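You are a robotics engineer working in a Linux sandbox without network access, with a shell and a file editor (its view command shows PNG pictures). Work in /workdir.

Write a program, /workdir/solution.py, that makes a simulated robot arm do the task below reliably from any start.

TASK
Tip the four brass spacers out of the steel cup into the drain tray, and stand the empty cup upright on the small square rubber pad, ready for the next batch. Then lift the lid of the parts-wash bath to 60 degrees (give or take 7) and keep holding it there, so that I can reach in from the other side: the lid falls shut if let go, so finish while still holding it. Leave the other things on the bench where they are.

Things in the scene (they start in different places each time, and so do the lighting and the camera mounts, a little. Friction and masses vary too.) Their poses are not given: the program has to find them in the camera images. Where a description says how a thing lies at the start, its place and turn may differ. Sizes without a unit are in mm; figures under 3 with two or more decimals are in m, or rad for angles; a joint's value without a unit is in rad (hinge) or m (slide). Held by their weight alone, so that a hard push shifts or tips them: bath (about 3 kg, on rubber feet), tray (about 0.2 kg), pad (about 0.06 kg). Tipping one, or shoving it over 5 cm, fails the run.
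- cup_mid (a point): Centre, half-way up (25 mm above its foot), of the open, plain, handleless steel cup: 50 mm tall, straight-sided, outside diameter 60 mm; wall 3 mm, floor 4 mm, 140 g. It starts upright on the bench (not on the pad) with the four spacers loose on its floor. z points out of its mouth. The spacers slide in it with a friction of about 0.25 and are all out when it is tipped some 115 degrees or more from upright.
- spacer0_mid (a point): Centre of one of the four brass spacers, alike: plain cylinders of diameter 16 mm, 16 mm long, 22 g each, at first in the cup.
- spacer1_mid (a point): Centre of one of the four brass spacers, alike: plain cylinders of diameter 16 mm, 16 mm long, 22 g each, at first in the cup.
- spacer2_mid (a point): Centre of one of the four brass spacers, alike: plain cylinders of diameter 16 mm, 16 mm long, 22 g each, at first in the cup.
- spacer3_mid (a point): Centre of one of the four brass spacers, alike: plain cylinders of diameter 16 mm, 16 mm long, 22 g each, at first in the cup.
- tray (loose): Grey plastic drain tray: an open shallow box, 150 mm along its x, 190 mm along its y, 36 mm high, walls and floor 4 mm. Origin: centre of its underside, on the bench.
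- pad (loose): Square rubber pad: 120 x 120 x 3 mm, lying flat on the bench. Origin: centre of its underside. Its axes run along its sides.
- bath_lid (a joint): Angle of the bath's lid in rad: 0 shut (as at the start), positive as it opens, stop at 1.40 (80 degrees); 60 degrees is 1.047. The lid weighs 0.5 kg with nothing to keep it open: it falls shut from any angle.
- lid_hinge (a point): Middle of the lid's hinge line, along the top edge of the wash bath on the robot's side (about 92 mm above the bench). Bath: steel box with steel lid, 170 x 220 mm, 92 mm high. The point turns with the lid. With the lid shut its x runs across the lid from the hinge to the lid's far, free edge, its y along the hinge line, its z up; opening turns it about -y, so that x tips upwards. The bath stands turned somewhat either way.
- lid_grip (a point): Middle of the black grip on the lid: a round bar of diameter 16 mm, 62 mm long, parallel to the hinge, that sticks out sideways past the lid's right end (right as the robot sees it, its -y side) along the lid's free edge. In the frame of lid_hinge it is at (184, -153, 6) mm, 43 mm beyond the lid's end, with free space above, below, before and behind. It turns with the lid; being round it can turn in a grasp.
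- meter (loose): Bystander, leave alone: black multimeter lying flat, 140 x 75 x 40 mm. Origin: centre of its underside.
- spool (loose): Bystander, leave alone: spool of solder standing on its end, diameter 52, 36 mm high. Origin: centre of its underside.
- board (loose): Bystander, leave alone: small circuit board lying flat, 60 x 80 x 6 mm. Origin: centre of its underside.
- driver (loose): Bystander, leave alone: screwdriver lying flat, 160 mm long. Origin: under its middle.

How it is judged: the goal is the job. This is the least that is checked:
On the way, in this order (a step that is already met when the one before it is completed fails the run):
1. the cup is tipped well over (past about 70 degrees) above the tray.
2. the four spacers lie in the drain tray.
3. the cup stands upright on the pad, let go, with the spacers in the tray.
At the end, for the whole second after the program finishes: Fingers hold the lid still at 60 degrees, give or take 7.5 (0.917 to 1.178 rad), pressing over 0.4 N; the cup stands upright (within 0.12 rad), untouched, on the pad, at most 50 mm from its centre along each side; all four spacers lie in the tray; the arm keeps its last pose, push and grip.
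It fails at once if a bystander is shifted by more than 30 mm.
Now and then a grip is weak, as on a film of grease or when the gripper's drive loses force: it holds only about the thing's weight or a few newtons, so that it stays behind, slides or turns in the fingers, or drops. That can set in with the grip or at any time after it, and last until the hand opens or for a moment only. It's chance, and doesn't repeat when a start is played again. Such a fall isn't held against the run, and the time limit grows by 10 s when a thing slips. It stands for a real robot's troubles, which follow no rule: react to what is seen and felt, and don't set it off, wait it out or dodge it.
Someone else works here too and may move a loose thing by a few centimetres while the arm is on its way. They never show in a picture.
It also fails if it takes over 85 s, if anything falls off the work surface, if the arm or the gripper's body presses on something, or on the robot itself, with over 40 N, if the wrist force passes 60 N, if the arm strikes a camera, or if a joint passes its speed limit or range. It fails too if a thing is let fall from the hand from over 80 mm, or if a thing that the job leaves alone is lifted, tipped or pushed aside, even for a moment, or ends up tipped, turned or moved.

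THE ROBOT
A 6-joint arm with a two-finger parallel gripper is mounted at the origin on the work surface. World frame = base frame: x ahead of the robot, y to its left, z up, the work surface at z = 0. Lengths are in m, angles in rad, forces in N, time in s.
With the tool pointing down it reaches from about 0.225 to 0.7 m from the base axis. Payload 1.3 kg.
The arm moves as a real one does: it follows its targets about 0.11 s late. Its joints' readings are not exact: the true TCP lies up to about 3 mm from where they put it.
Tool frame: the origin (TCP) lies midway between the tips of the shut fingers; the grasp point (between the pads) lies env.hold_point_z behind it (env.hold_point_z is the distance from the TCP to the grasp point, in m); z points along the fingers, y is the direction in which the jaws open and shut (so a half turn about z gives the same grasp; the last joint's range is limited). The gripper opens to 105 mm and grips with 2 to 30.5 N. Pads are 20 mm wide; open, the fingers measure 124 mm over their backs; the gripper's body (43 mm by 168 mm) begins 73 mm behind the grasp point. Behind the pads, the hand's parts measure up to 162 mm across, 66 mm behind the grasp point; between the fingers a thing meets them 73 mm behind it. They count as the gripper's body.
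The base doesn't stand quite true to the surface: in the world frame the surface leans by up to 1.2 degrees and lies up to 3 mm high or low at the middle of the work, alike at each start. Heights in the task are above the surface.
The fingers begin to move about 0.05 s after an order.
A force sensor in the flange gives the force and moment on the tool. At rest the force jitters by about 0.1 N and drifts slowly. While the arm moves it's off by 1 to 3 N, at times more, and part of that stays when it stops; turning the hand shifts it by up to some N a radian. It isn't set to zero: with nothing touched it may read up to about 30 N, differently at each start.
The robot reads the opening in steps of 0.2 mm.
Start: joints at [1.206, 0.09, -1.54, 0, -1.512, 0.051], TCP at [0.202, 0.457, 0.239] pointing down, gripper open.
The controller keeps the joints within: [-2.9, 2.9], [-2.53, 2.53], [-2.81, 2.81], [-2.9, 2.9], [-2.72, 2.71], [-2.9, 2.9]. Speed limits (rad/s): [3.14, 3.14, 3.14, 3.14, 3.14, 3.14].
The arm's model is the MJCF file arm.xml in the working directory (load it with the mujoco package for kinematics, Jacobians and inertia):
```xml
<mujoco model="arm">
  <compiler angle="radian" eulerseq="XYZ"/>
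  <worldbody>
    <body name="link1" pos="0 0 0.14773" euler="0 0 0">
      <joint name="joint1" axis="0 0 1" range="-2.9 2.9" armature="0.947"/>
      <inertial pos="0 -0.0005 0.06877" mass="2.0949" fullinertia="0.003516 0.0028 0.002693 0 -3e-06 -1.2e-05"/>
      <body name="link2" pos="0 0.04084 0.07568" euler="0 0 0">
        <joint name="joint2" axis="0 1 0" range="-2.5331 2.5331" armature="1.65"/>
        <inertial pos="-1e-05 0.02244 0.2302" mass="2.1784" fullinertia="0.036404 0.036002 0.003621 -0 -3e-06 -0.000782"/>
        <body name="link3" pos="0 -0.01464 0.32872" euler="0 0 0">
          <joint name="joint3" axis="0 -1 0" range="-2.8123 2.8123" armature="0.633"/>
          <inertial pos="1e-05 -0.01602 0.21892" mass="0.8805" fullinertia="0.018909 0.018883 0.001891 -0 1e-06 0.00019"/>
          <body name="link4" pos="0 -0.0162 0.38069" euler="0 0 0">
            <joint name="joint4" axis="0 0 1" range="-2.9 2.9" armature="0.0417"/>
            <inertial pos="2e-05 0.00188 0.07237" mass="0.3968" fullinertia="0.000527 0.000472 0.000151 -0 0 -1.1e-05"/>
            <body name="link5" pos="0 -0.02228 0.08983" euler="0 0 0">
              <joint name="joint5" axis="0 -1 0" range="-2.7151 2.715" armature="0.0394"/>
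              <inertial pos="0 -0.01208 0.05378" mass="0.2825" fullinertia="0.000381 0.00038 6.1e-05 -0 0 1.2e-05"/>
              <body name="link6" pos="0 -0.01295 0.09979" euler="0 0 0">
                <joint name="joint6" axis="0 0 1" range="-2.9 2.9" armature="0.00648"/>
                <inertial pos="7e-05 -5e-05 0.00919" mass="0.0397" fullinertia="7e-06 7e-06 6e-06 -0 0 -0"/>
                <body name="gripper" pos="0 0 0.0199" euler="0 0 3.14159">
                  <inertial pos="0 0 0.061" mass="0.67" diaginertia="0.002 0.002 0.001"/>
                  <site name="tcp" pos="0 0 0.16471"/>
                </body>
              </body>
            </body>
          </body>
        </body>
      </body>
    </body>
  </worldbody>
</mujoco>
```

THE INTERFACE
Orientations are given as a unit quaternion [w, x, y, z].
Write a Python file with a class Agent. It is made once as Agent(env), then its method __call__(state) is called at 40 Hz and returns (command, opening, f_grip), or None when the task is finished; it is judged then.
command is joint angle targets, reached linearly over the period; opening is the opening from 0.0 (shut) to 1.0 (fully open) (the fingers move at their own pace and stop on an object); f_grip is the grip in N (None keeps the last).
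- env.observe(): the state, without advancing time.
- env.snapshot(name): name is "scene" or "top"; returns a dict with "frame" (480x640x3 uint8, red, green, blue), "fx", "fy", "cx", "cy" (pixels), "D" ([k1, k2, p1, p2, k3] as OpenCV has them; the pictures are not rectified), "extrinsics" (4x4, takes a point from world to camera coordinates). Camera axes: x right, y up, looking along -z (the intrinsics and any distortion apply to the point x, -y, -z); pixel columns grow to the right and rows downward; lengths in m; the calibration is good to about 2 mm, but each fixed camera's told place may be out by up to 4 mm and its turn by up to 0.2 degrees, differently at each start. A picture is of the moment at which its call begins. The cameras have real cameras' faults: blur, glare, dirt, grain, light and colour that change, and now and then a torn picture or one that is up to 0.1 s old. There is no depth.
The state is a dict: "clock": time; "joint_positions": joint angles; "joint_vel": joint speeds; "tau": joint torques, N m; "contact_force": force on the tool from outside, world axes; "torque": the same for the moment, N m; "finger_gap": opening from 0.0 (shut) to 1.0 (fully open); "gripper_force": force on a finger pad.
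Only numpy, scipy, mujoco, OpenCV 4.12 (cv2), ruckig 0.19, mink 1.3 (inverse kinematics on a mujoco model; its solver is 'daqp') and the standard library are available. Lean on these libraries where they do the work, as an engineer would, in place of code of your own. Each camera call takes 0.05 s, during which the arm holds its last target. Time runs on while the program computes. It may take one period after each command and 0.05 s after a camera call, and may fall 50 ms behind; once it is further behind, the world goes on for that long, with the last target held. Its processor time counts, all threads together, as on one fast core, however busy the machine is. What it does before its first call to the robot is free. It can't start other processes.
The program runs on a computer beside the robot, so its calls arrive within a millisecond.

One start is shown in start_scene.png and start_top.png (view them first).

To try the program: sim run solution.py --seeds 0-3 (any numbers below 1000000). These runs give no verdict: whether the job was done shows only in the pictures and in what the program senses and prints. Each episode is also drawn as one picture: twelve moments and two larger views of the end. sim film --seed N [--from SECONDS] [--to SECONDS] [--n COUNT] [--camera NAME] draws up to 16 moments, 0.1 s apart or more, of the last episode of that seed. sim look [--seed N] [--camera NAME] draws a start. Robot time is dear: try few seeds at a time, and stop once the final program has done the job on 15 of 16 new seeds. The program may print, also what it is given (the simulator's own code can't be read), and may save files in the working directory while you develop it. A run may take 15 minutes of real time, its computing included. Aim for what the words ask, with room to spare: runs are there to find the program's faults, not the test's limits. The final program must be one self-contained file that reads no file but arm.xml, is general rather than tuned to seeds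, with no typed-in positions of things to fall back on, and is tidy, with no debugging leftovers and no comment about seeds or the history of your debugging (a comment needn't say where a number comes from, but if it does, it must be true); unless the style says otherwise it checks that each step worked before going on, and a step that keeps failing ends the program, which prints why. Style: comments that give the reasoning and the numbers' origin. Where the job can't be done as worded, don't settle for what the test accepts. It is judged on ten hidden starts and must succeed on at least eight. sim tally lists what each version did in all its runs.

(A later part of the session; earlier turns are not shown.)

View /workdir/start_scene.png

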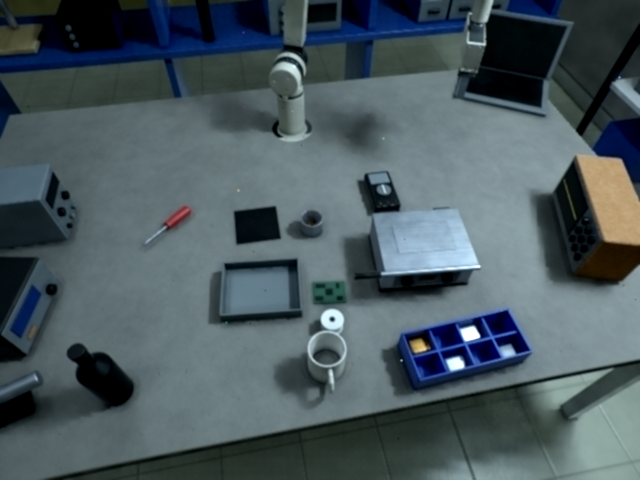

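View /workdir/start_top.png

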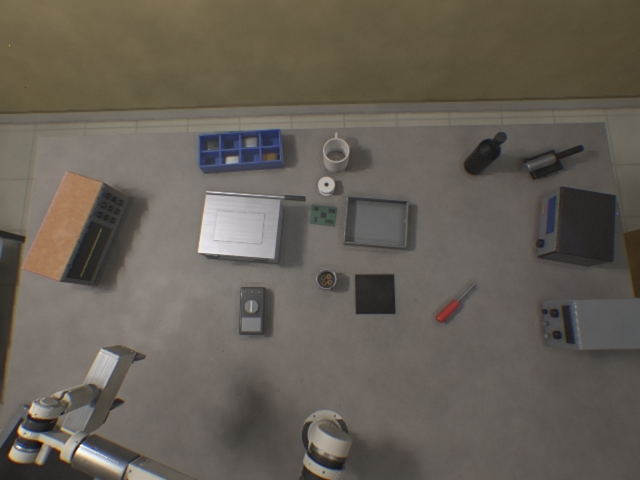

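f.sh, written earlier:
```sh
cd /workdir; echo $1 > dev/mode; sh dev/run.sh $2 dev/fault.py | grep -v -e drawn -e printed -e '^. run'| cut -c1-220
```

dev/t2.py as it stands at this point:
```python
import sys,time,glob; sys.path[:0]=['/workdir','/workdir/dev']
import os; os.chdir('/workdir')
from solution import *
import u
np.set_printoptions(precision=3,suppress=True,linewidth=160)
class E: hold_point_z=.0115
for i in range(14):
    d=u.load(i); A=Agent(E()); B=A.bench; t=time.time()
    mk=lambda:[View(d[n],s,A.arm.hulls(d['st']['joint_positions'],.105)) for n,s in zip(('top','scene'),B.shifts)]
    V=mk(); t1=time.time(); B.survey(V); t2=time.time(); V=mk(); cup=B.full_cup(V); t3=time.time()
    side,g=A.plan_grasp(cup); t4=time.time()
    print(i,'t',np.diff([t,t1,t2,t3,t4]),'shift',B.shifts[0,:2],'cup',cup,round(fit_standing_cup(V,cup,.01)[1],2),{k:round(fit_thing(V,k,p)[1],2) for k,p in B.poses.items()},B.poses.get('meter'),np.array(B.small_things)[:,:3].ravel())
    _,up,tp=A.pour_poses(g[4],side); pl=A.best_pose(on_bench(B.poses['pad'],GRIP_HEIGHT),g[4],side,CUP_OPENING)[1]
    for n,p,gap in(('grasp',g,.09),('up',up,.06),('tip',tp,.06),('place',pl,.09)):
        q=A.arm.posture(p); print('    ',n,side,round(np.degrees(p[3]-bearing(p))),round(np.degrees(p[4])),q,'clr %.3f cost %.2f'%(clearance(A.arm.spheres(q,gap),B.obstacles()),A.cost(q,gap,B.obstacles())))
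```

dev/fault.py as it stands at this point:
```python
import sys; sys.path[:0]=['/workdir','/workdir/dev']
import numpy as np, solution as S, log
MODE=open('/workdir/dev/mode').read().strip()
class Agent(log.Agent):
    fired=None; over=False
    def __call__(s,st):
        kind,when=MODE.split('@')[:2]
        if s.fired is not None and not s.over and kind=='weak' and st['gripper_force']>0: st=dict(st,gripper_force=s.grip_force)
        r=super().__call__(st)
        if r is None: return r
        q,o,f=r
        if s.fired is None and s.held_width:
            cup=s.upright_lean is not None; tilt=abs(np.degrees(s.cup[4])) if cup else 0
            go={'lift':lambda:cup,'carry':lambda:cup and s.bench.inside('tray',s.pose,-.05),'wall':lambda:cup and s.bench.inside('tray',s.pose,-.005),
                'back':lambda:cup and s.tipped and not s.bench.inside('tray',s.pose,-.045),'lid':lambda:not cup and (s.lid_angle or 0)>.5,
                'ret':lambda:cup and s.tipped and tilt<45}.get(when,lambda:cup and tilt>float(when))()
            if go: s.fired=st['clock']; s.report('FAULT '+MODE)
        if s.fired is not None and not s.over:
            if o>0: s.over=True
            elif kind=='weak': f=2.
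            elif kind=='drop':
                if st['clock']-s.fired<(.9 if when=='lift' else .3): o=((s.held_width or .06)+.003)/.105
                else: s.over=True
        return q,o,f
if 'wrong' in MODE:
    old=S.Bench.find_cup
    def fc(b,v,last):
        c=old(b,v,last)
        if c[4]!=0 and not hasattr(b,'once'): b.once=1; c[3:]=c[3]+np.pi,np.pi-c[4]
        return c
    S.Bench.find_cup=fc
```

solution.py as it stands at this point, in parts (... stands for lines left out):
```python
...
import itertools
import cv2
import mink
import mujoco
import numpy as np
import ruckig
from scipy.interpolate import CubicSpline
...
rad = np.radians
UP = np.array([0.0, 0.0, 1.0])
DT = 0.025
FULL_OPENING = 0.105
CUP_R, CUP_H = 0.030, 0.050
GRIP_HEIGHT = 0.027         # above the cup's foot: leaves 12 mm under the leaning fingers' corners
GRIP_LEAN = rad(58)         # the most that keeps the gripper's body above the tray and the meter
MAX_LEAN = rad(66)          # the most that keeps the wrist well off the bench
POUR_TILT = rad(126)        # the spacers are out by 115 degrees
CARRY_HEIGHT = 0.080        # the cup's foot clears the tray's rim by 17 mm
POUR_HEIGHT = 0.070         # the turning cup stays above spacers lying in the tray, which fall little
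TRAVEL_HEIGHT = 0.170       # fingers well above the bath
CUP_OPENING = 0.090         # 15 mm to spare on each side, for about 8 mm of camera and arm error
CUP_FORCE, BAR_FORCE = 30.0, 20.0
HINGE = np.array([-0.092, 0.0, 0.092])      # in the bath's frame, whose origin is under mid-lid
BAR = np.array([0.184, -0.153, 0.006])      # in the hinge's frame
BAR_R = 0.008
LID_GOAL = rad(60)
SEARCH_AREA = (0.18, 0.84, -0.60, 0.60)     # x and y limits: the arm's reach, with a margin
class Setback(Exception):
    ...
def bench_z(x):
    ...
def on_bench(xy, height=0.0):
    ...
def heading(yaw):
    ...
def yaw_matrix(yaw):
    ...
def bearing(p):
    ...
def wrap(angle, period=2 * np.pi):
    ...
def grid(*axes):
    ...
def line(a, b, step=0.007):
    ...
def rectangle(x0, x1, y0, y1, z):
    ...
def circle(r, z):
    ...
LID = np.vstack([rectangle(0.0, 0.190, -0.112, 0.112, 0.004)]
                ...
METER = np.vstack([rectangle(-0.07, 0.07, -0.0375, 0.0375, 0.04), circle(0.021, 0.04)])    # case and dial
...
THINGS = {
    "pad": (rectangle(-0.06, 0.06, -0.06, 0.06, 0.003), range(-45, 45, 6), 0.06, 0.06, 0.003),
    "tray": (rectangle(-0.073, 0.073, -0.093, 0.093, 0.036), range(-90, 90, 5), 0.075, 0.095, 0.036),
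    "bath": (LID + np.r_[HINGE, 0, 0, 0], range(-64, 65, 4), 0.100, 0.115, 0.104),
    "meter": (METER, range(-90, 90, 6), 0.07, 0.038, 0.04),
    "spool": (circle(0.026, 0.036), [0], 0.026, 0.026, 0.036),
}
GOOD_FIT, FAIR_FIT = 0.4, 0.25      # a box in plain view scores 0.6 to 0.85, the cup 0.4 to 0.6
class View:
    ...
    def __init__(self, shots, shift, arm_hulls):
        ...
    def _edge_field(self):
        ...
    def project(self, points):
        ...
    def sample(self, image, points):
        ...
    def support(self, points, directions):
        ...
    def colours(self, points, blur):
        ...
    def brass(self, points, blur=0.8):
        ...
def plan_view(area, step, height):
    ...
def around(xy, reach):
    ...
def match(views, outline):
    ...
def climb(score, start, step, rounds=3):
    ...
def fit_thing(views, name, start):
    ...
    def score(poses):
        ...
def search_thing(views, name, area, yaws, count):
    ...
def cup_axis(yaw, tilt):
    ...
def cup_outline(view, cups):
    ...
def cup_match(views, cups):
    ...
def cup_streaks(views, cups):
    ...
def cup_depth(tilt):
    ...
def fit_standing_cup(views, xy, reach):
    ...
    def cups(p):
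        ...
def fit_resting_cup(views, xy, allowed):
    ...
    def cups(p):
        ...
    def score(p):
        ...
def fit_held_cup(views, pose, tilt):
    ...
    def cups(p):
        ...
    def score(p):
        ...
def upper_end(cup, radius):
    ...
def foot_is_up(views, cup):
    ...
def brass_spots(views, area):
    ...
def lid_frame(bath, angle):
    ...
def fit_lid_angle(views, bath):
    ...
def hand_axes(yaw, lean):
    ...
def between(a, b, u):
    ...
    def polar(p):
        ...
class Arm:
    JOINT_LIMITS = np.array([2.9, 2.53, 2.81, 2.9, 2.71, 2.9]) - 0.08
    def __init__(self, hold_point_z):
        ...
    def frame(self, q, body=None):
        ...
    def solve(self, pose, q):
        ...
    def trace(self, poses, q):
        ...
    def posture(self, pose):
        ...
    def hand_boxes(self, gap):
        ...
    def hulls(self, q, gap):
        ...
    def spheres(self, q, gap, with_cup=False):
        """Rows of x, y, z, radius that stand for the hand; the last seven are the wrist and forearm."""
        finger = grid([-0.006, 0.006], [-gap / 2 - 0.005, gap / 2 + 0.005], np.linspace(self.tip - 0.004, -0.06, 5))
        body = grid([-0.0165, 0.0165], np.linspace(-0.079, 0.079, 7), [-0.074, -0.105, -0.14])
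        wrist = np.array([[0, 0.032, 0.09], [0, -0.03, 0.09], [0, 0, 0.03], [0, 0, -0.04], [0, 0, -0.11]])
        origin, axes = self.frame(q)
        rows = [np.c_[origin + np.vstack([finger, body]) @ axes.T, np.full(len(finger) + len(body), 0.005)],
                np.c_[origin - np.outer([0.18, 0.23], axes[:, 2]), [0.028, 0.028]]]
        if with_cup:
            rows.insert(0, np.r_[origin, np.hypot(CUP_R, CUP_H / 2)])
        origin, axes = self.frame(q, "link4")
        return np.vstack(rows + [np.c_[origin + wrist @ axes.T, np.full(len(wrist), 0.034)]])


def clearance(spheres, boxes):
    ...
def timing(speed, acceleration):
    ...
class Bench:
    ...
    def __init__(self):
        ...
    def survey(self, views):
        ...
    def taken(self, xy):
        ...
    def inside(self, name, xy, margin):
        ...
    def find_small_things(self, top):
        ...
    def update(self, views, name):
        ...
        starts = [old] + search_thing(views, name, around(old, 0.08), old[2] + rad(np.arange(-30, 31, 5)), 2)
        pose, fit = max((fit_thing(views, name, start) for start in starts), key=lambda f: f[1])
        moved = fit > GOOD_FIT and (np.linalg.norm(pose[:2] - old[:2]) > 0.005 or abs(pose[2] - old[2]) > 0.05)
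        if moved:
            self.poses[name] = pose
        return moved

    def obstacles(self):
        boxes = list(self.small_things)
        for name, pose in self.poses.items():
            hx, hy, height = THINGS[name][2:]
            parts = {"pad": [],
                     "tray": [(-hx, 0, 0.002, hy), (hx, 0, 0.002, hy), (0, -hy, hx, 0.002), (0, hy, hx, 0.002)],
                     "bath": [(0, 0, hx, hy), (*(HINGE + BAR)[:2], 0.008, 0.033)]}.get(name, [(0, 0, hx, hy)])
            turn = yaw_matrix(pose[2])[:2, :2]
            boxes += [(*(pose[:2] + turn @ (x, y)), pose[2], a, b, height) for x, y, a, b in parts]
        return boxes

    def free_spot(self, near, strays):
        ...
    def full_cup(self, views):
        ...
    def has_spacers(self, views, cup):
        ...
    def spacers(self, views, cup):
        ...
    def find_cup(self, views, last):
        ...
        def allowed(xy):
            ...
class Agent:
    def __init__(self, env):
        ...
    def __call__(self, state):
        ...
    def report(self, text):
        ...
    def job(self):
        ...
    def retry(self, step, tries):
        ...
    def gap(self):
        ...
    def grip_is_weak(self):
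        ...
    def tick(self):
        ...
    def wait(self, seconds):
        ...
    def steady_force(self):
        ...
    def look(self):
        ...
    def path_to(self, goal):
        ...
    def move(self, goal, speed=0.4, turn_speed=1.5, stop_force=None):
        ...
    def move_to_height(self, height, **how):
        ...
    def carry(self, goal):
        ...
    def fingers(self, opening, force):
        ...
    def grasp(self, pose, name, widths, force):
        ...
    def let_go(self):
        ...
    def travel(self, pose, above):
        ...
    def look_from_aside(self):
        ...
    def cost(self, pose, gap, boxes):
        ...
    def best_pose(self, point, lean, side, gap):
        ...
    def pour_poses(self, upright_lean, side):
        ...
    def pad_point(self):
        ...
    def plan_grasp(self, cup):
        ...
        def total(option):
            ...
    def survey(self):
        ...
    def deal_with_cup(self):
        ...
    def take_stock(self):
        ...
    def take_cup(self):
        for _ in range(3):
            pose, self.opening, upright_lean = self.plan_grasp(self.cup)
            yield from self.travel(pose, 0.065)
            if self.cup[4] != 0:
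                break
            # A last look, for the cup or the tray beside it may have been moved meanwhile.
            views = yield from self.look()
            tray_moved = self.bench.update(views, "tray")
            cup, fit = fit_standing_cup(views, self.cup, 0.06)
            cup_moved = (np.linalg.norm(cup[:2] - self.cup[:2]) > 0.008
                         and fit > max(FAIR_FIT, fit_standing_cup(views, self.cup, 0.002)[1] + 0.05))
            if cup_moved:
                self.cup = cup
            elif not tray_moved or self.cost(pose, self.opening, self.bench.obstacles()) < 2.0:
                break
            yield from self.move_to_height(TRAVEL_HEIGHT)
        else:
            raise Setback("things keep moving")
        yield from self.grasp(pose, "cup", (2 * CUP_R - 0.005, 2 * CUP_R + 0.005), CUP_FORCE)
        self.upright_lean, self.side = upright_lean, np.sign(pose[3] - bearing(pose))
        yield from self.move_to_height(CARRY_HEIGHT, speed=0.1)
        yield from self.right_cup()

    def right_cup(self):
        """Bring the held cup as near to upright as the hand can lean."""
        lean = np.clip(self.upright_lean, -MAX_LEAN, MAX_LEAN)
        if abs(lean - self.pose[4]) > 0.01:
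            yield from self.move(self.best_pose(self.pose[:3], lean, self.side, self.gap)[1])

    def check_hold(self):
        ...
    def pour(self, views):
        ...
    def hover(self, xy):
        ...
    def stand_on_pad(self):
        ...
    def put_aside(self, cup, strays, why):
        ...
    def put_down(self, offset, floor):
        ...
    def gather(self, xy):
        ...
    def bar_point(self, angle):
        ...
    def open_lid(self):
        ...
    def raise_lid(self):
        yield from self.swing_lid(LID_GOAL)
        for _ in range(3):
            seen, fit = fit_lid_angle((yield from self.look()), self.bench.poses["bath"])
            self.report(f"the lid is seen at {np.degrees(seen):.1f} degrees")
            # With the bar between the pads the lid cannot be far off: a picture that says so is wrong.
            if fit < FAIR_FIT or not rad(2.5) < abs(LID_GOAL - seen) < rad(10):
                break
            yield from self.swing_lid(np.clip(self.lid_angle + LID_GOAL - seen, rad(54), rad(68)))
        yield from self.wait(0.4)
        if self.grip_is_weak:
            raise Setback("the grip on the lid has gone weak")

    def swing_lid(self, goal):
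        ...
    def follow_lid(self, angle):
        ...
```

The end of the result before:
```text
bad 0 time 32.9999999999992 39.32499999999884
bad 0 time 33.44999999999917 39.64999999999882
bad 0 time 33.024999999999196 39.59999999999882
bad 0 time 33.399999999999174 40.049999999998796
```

```bash
cd /workdir; rm -f data/run[0-9].pkl data/run1[01].pkl; cat >> dev/fault.py <<'E'
if 'shift' in MODE:
    sv=S.Agent.survey
    def survey(s):
        yield from sv(s); s.cup[:2]+=(.02,-.022); s.bench.poses['pad'][:2]+=(-.03,.02); s.bench.poses['bath'][:2]+=(.02,.02)
    S.Agent.survey=survey
E
sh dev/f.sh drop@96 105; sh dev/f.sh drop@lid@shift 111; sh dev/f.sh drop@lift 112; sh dev/f.sh drop@back 113; sh dev/f.sh weak@carry 114; sh dev/f.sh drop@wall 101; sh dev/f.sh weak@110 115; ls -t pics | head -7
```

```text
seed 105: ran (64.77 s, 2.74 s of it while the program computed)
  peaks (forces smoothed over 0.04 s; joint_speed as a share of its limit): {'wrist_N': 24.35, 'joint_speed': 0.63}; upsets: ['tray was moved 29 mm at 3.9 s']
     13.2 s  FAULT drop@96
     13.7 s  lost the grip; trying again
     35.0 s  the cup or the spacers are not yet where they belong; trying again
     40.3 s  the fingers met something on the way to the cup; trying again
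     48.0 s  the fingers met something on the way to the cup; trying again
     55.8 s  the fingers met something on the way to the cup; trying again
     63.5 s  giving up: the fingers met something on the way to the cup
seed 111: ran (40.98 s, 0.68 s of it while the program computed)
  peaks (forces smoothed over 0.04 s; joint_speed as a share of its limit): {'wrist_N': 9.54, 'joint_speed': 0.51}
     30.0 s  the spacers are in the tray and the empty cup stands on the pad
     36.9 s  FAULT drop@lid@shift
     39.3 s  the lid is seen at 57.5 degrees
     39.7 s  done: holding the lid open
seed 112: ran (50.44 s, 0.89 s of it while the program computed)
  peaks (forces smoothed over 0.04 s; joint_speed as a share of its limit): {'wrist_N': 8.33, 'joint_speed': 0.55}
      6.9 s  FAULT drop@lift
      8.2 s  lost the grip; trying again
     39.8 s  the spacers are in the tray and the empty cup stands on the pad
     48.7 s  the lid is seen at 58.0 degrees
     49.1 s  done: holding the lid open
seed 113: ran (47.89 s, 0.92 s of it while the program computed)
  peaks (forces smoothed over 0.04 s; joint_speed as a share of its limit): {'wrist_N': 7.6, 'joint_speed': 0.49}
     19.1 s  FAULT drop@back
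     19.6 s  lost the grip; trying again
     37.2 s  the spacers are in the tray and the empty cup stands on the pad
     46.2 s  the lid is seen at 59.0 degrees
     46.6 s  done: holding the lid open
seed 114: ran (50.63 s, 1.32 s of it while the program computed)
  peaks (forces smoothed over 0.04 s; joint_speed as a share of its limit): {'wrist_N': 9.31, 'joint_speed': 0.63}
      8.7 s  FAULT weak@carry
      8.9 s  lost the grip; trying again
     39.2 s  the spacers are in the tray and the empty cup stands on the pad
     48.9 s  the lid is seen at 58.5 degrees
     49.3 s  done: holding the lid open
seed 101: ran (61.04 s, 2.39 s of it while the program computed)
  peaks (forces smoothed over 0.04 s; joint_speed as a share of its limit): {'wrist_N': 10.84, 'joint_speed': 0.64}
      9.3 s  FAULT drop@wall
      9.8 s  lost the grip; trying again
     34.2 s  the cup or the spacers are not yet where they belong; trying again
     50.0 s  the spacers are in the tray and the empty cup stands on the pad
     59.3 s  the lid is seen at 59.0 degrees
     59.7 s  done: holding the lid open
seed 115: ran (53.41 s, 0.93 s of it while the program computed)
  peaks (forces smoothed over 0.04 s; joint_speed as a share of its limit): {'wrist_N': 11.94, 'joint_speed': 0.49}
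     14.1 s  FAULT weak@110
     14.3 s  lost the grip; trying again
     42.2 s  the spacers are in the tray and the empty cup stands on the pad
     51.7 s  the lid is seen at 58.0 degrees
     52.1 s  done: holding the lid open
film_49_115.png
film_48_101.png
film_47_114.png
film_46_113.png
film_45_112.png
film_44_111.png
film_43_105.png
```

```bash
cd /workdir; cat > dev/sheet2.py <<'E'
import sys,os; sys.path[:0]=['/workdir','/workdir/dev']; os.chdir('/workdir')
import solution as S,u,numpy as np,cv2
arm=S.Arm(.0115); rows=[]
for i in sys.argv[1:]:
    T,L=u.run(i); r=[]
    for l in L[4:16]:
        V=u.views(l,arm,S); p=S.on_bench((l[6]['tray']+l[6]['pad'])/2,.03) if l[5][2]>.2 else l[5][:3]
        w=160 if l[5][2]>.2 else 80
        c=np.vstack([u.crop(v,p,w,w,320//w,v.rgb*110/np.median(v.rgb)) for v in V]); cv2.putText(c,'%s %.1f lean %.0f'%(i,l[1],np.degrees(l[5][4])),(2,14),0,.5,(0,255,255)); r.append(c)
    while len(r)%6: r.append(r[0]*0)
    rows+=[np.hstack(r[k:k+6]) for k in range(0,len(r),6)]
cv2.imwrite('/tmp/s%s.png'%sys.argv[1],np.vstack(rows))
E
python dev/sheet2.py 105; python dev/sheet2.py 101
```

View /tmp/s105.png

View /tmp/s101.png

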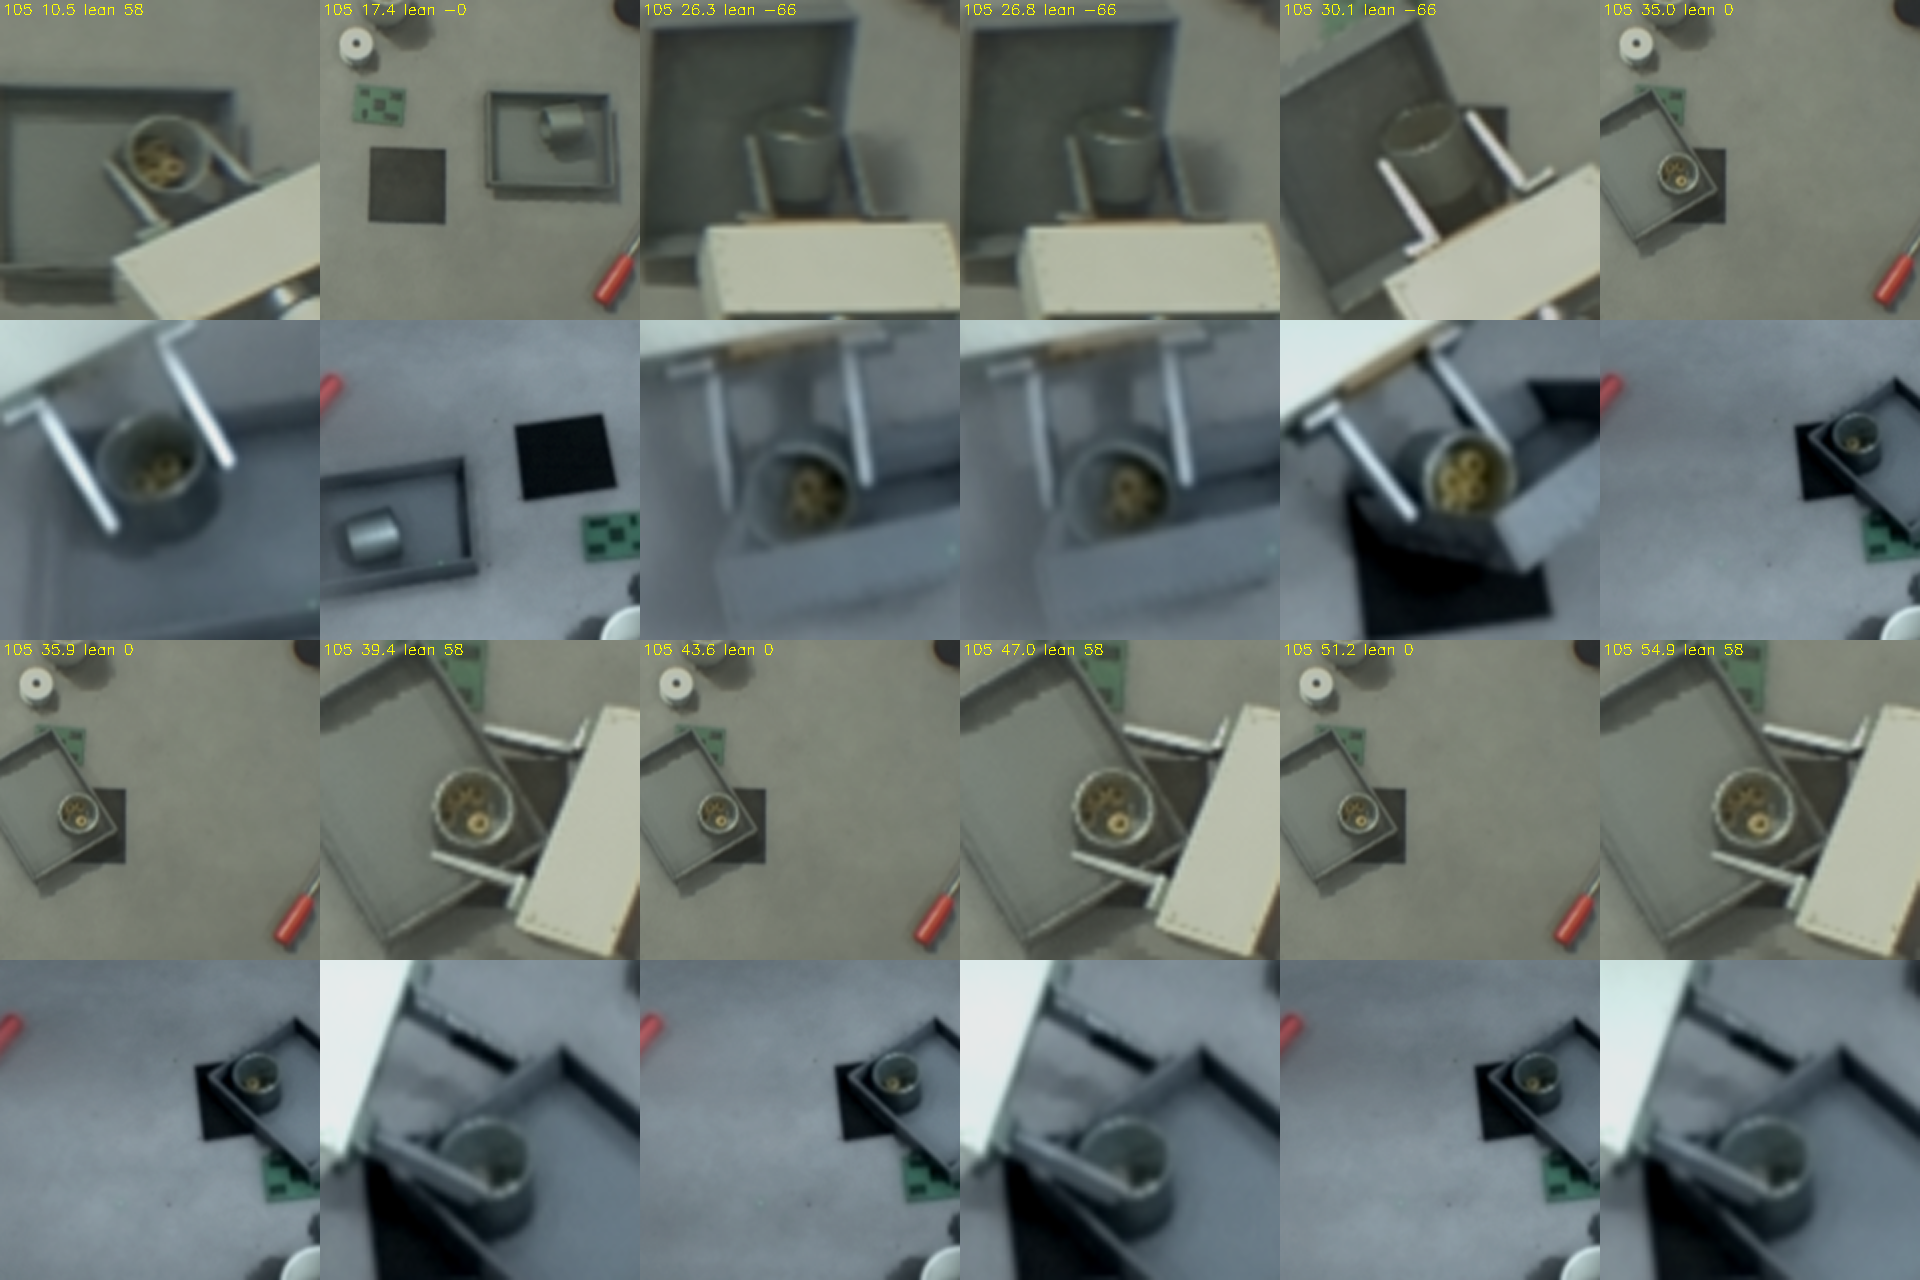

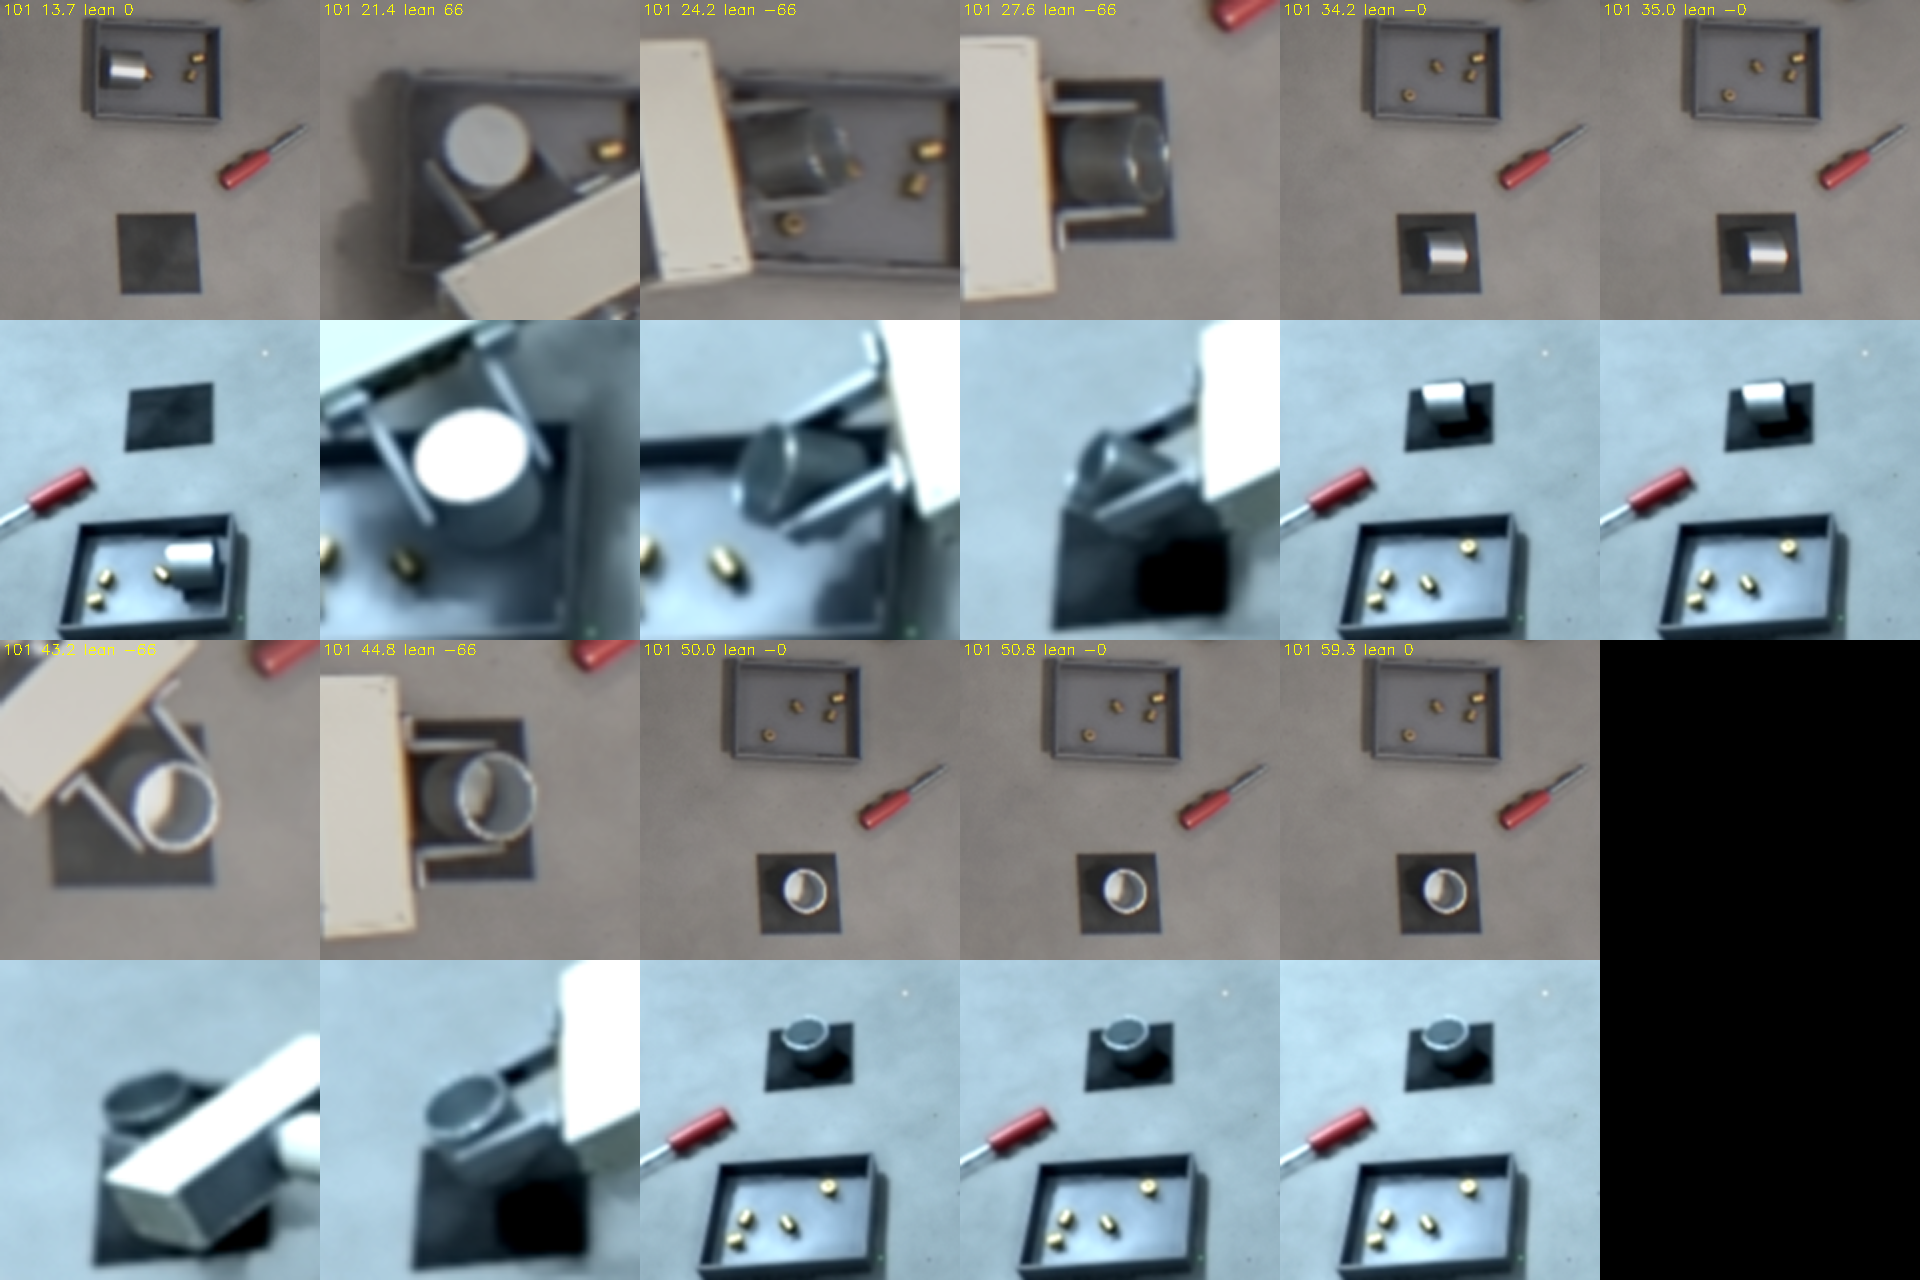

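```bash
cd /workdir; python - <<'E'
s=open('solution.py').read()
def rep(a,b):
    global s
    assert s.count(a)==1,a
    s=s.replace(a,b)
rep('''        """Rows of x, y, z, radius that stand for the hand; the last seven are the wrist and forearm."""
        finger = grid([-0.006, 0.006], [-gap / 2 - 0.005, gap / 2 + 0.005], np.linspace(self.tip - 0.004, -0.06, 5))
''','''        """Rows of x, y, z, radius that stand for the hand, with the space that the fingers sweep in
        shutting on the cup. The last seven are the wrist and forearm."""
        sweep = np.linspace(min(gap / 2, CUP_R), gap / 2, 3) + 0.005
        finger = grid([-0.006, 0.006], np.r_[-sweep, sweep], np.linspace(self.tip - 0.004, -0.06, 7))
''')
rep('''            pose, self.opening, upright_lean = self.plan_grasp(self.cup)
''','''            pose, self.opening, upright_lean = self.plan_grasp(self.cup)
            if self.hemmed_in(pose):
                yield from self.draw_clear()
                raise Setback("the cup was too close to the tray's wall to be taken")
''')
rep('''(2 * CUP_R - 0.005, 2 * CUP_R + 0.005), CUP_FORCE)
''','''(2 * CUP_R - 0.005, 2 * CUP_R + 0.002), CUP_FORCE)
''')
rep('''        yield from self.grasp(pose, "cup"''','''        # A gap wider than the cup means that the tray's 4 mm wall is caught as well.
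        yield from self.grasp(pose, "cup"''')
rep('''    def right_cup(self):''','''    def hemmed_in(self, pose):
        """Whether this grasp would put a finger on, or beyond, a wall of the tray."""
        spheres = self.arm.spheres(self.arm.posture(pose), self.opening)
        return clearance(spheres, self.bench.obstacles(["tray"])) < 0.004

    def draw_clear(self):
        """Pinch the cup with the fingertips, above the tray's wall, and slide it away from the wall."""
        cup, tray = self.cup, self.bench.poses["tray"]
        inwards = tray[:2] - cup[:2]
        away = inwards if self.bench.inside("tray", cup, 0.0) else -0.035 * inwards / np.linalg.norm(inwards)
        yaw = bearing(cup) + wrap(cup[3] - bearing(cup), np.pi)
        pose = np.r_[on_bench(cup, THINGS["tray"][4] + 0.004 + self.arm.tip), yaw, 0.0]
        self.opening = FULL_OPENING
        yield from self.travel(pose, 0.035)
        yield from self.grasp(pose, "cup", (0.045, 2 * CUP_R + 0.002), 12.0)
        yield from self.move(pose + np.r_[away, 0.002, 0.0, 0.0], speed=0.06, stop_force=7.0)
        self.cup[:2] = self.pose[:2]
        yield from self.fingers(CUP_OPENING, CUP_FORCE)

    def right_cup(self):''')
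rep('''    def obstacles(self):
        boxes = list(self.small_things)
        for name, pose in self.poses.items():
            hx, hy, height = THINGS[name][2:]
''','''    def obstacles(self, names=None):
        """Boxes for the named things, or else for everything."""
        boxes = [] if names else list(self.small_things)
        for name in names or self.poses:
            pose, (hx, hy, height) = self.poses[name], THINGS[name][2:]
''')
rep("        yield from self.swing_lid(LID_GOAL)\n","        yield from self.swing_lid(LID_GOAL + rad(1.5))      # under load the lid trails by about that much\n")
open('solution.py','w').write(s)
s=open('dev/fault.py').read()
s=s.replace("'back':","'edge':lambda:cup and s.bench.inside('tray',s.pose,-.028),'back':")
s=s.replace("(.9 if when=='lift' else .3): o=((s.held_width or .06)+.003)/.105","(.9 if when in('lift','lid') else .3): o=((s.held_width or .06)+(.03 if when=='lid' else .003))/.105")
open('dev/fault.py','w').write(s)
E
for k in 0 1 2 3; do OMP_NUM_THREADS=1 python dev/fuzz.py $((k*40)) $((k*40+40)) > /tmp/fz$k 2>&1 & done; wait; cat /tmp/fz?
sh dev/f.sh drop@96 105; sh dev/f.sh drop@lid 111;  sh dev/f.sh drop@edge 100; sh dev/f.sh weak@70 116
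```

```text
bad 0 time 33.07499999999919 39.39999999999883
bad 0 time 33.32499999999918 39.47499999999883
bad 0 time 33.52499999999917 39.724999999998815
bad 0 time 33.09999999999919 39.67499999999882
seed 105: ran (64.38 s, 1.21 s of it while the program computed)
  peaks (forces smoothed over 0.04 s; joint_speed as a share of its limit): {'wrist_N': 11.56, 'joint_speed': 0.63}; upsets: ['tray was moved 29 mm at 3.9 s']
     13.2 s  FAULT drop@96
     13.6 s  lost the grip; trying again
     23.0 s  the cup was too close to the tray's wall to be taken; trying again
     53.1 s  the spacers are in the tray and the empty cup stands on the pad
     62.7 s  the lid is seen at 60.0 degrees
     63.1 s  done: holding the lid open
seed 111: ran (46.96 s, 0.36 s of it while the program computed)
  peaks (forces smoothed over 0.04 s; joint_speed as a share of its limit): {'wrist_N': 9.21, 'joint_speed': 0.55}
     26.8 s  the spacers are in the tray and the empty cup stands on the pad
     33.4 s  FAULT drop@lid
     34.6 s  lost the grip; trying again
     45.3 s  the lid is seen at 59.5 degrees
     45.7 s  done: holding the lid open
seed 100: stopped at 95.01 s: out of time (95.01 s, 2.67 s of it while the program computed)
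  peaks (forces smoothed over 0.04 s; joint_speed as a share of its limit): {'wrist_N': 9.56, 'joint_speed': 0.63}
      8.4 s  FAULT drop@edge
      8.8 s  lost the grip; trying again
     25.3 s  the cup shifted in the fingers; trying again
     50.2 s  a spacer lies outside the tray; trying again
     52.2 s  picking up a stray spacer
     64.2 s  picking up a stray spacer
     75.3 s  picking up a stray spacer
     87.3 s  picking up a stray spacer
seed 116: ran (49.07 s, 0.94 s of it while the program computed)
  peaks (forces smoothed over 0.04 s; joint_speed as a share of its limit): {'wrist_N': 9.67, 'joint_speed': 0.54}
     12.6 s  FAULT weak@70
     12.8 s  lost the grip; trying again
     38.3 s  the spacers are in the tray and the empty cup stands on the pad
     47.4 s  the lid is seen at 60.5 degrees
     47.8 s  done: holding the lid open
```

View /workdir/pics/film_52_100.png

```bash
cd /workdir; ls -t pics | head -4; python dev/sheet2.py 100; sim tally | tail -4
```

View /tmp/s100.png

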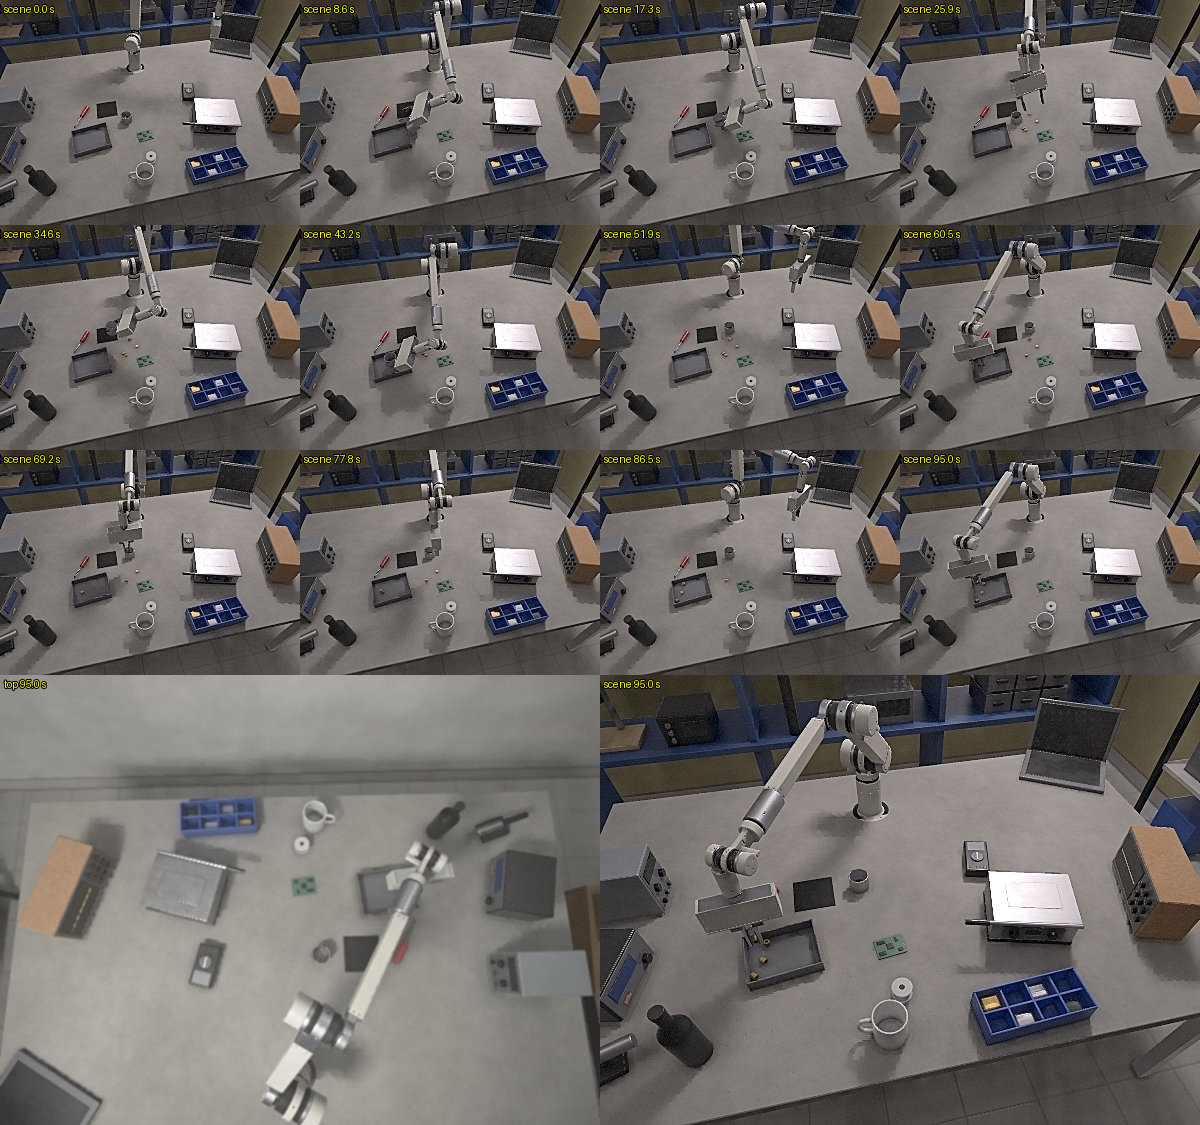

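```text
film_53_116.png
film_52_100.png
film_51_111.png
film_50_105.png
version 7, dev/fault.py: 4 runs, on seeds 100,105-106,110; peak wrist force 11 N, highest fall 72 mm, largest shift of a thing to be left alone 0 mm
version 8, dev/fault.py: 7 runs, on seeds 101,105,111-115; peak wrist force 24 N, highest fall 82 mm, largest shift of a thing to be left alone 1 mm
version 9, dev/fault.py: 4 runs, on seeds 100,105,111,116; peak wrist force 12 N, highest fall 72 mm, largest shift of a thing to be left alone 0 mm
The program as it stands hasn't run.
```

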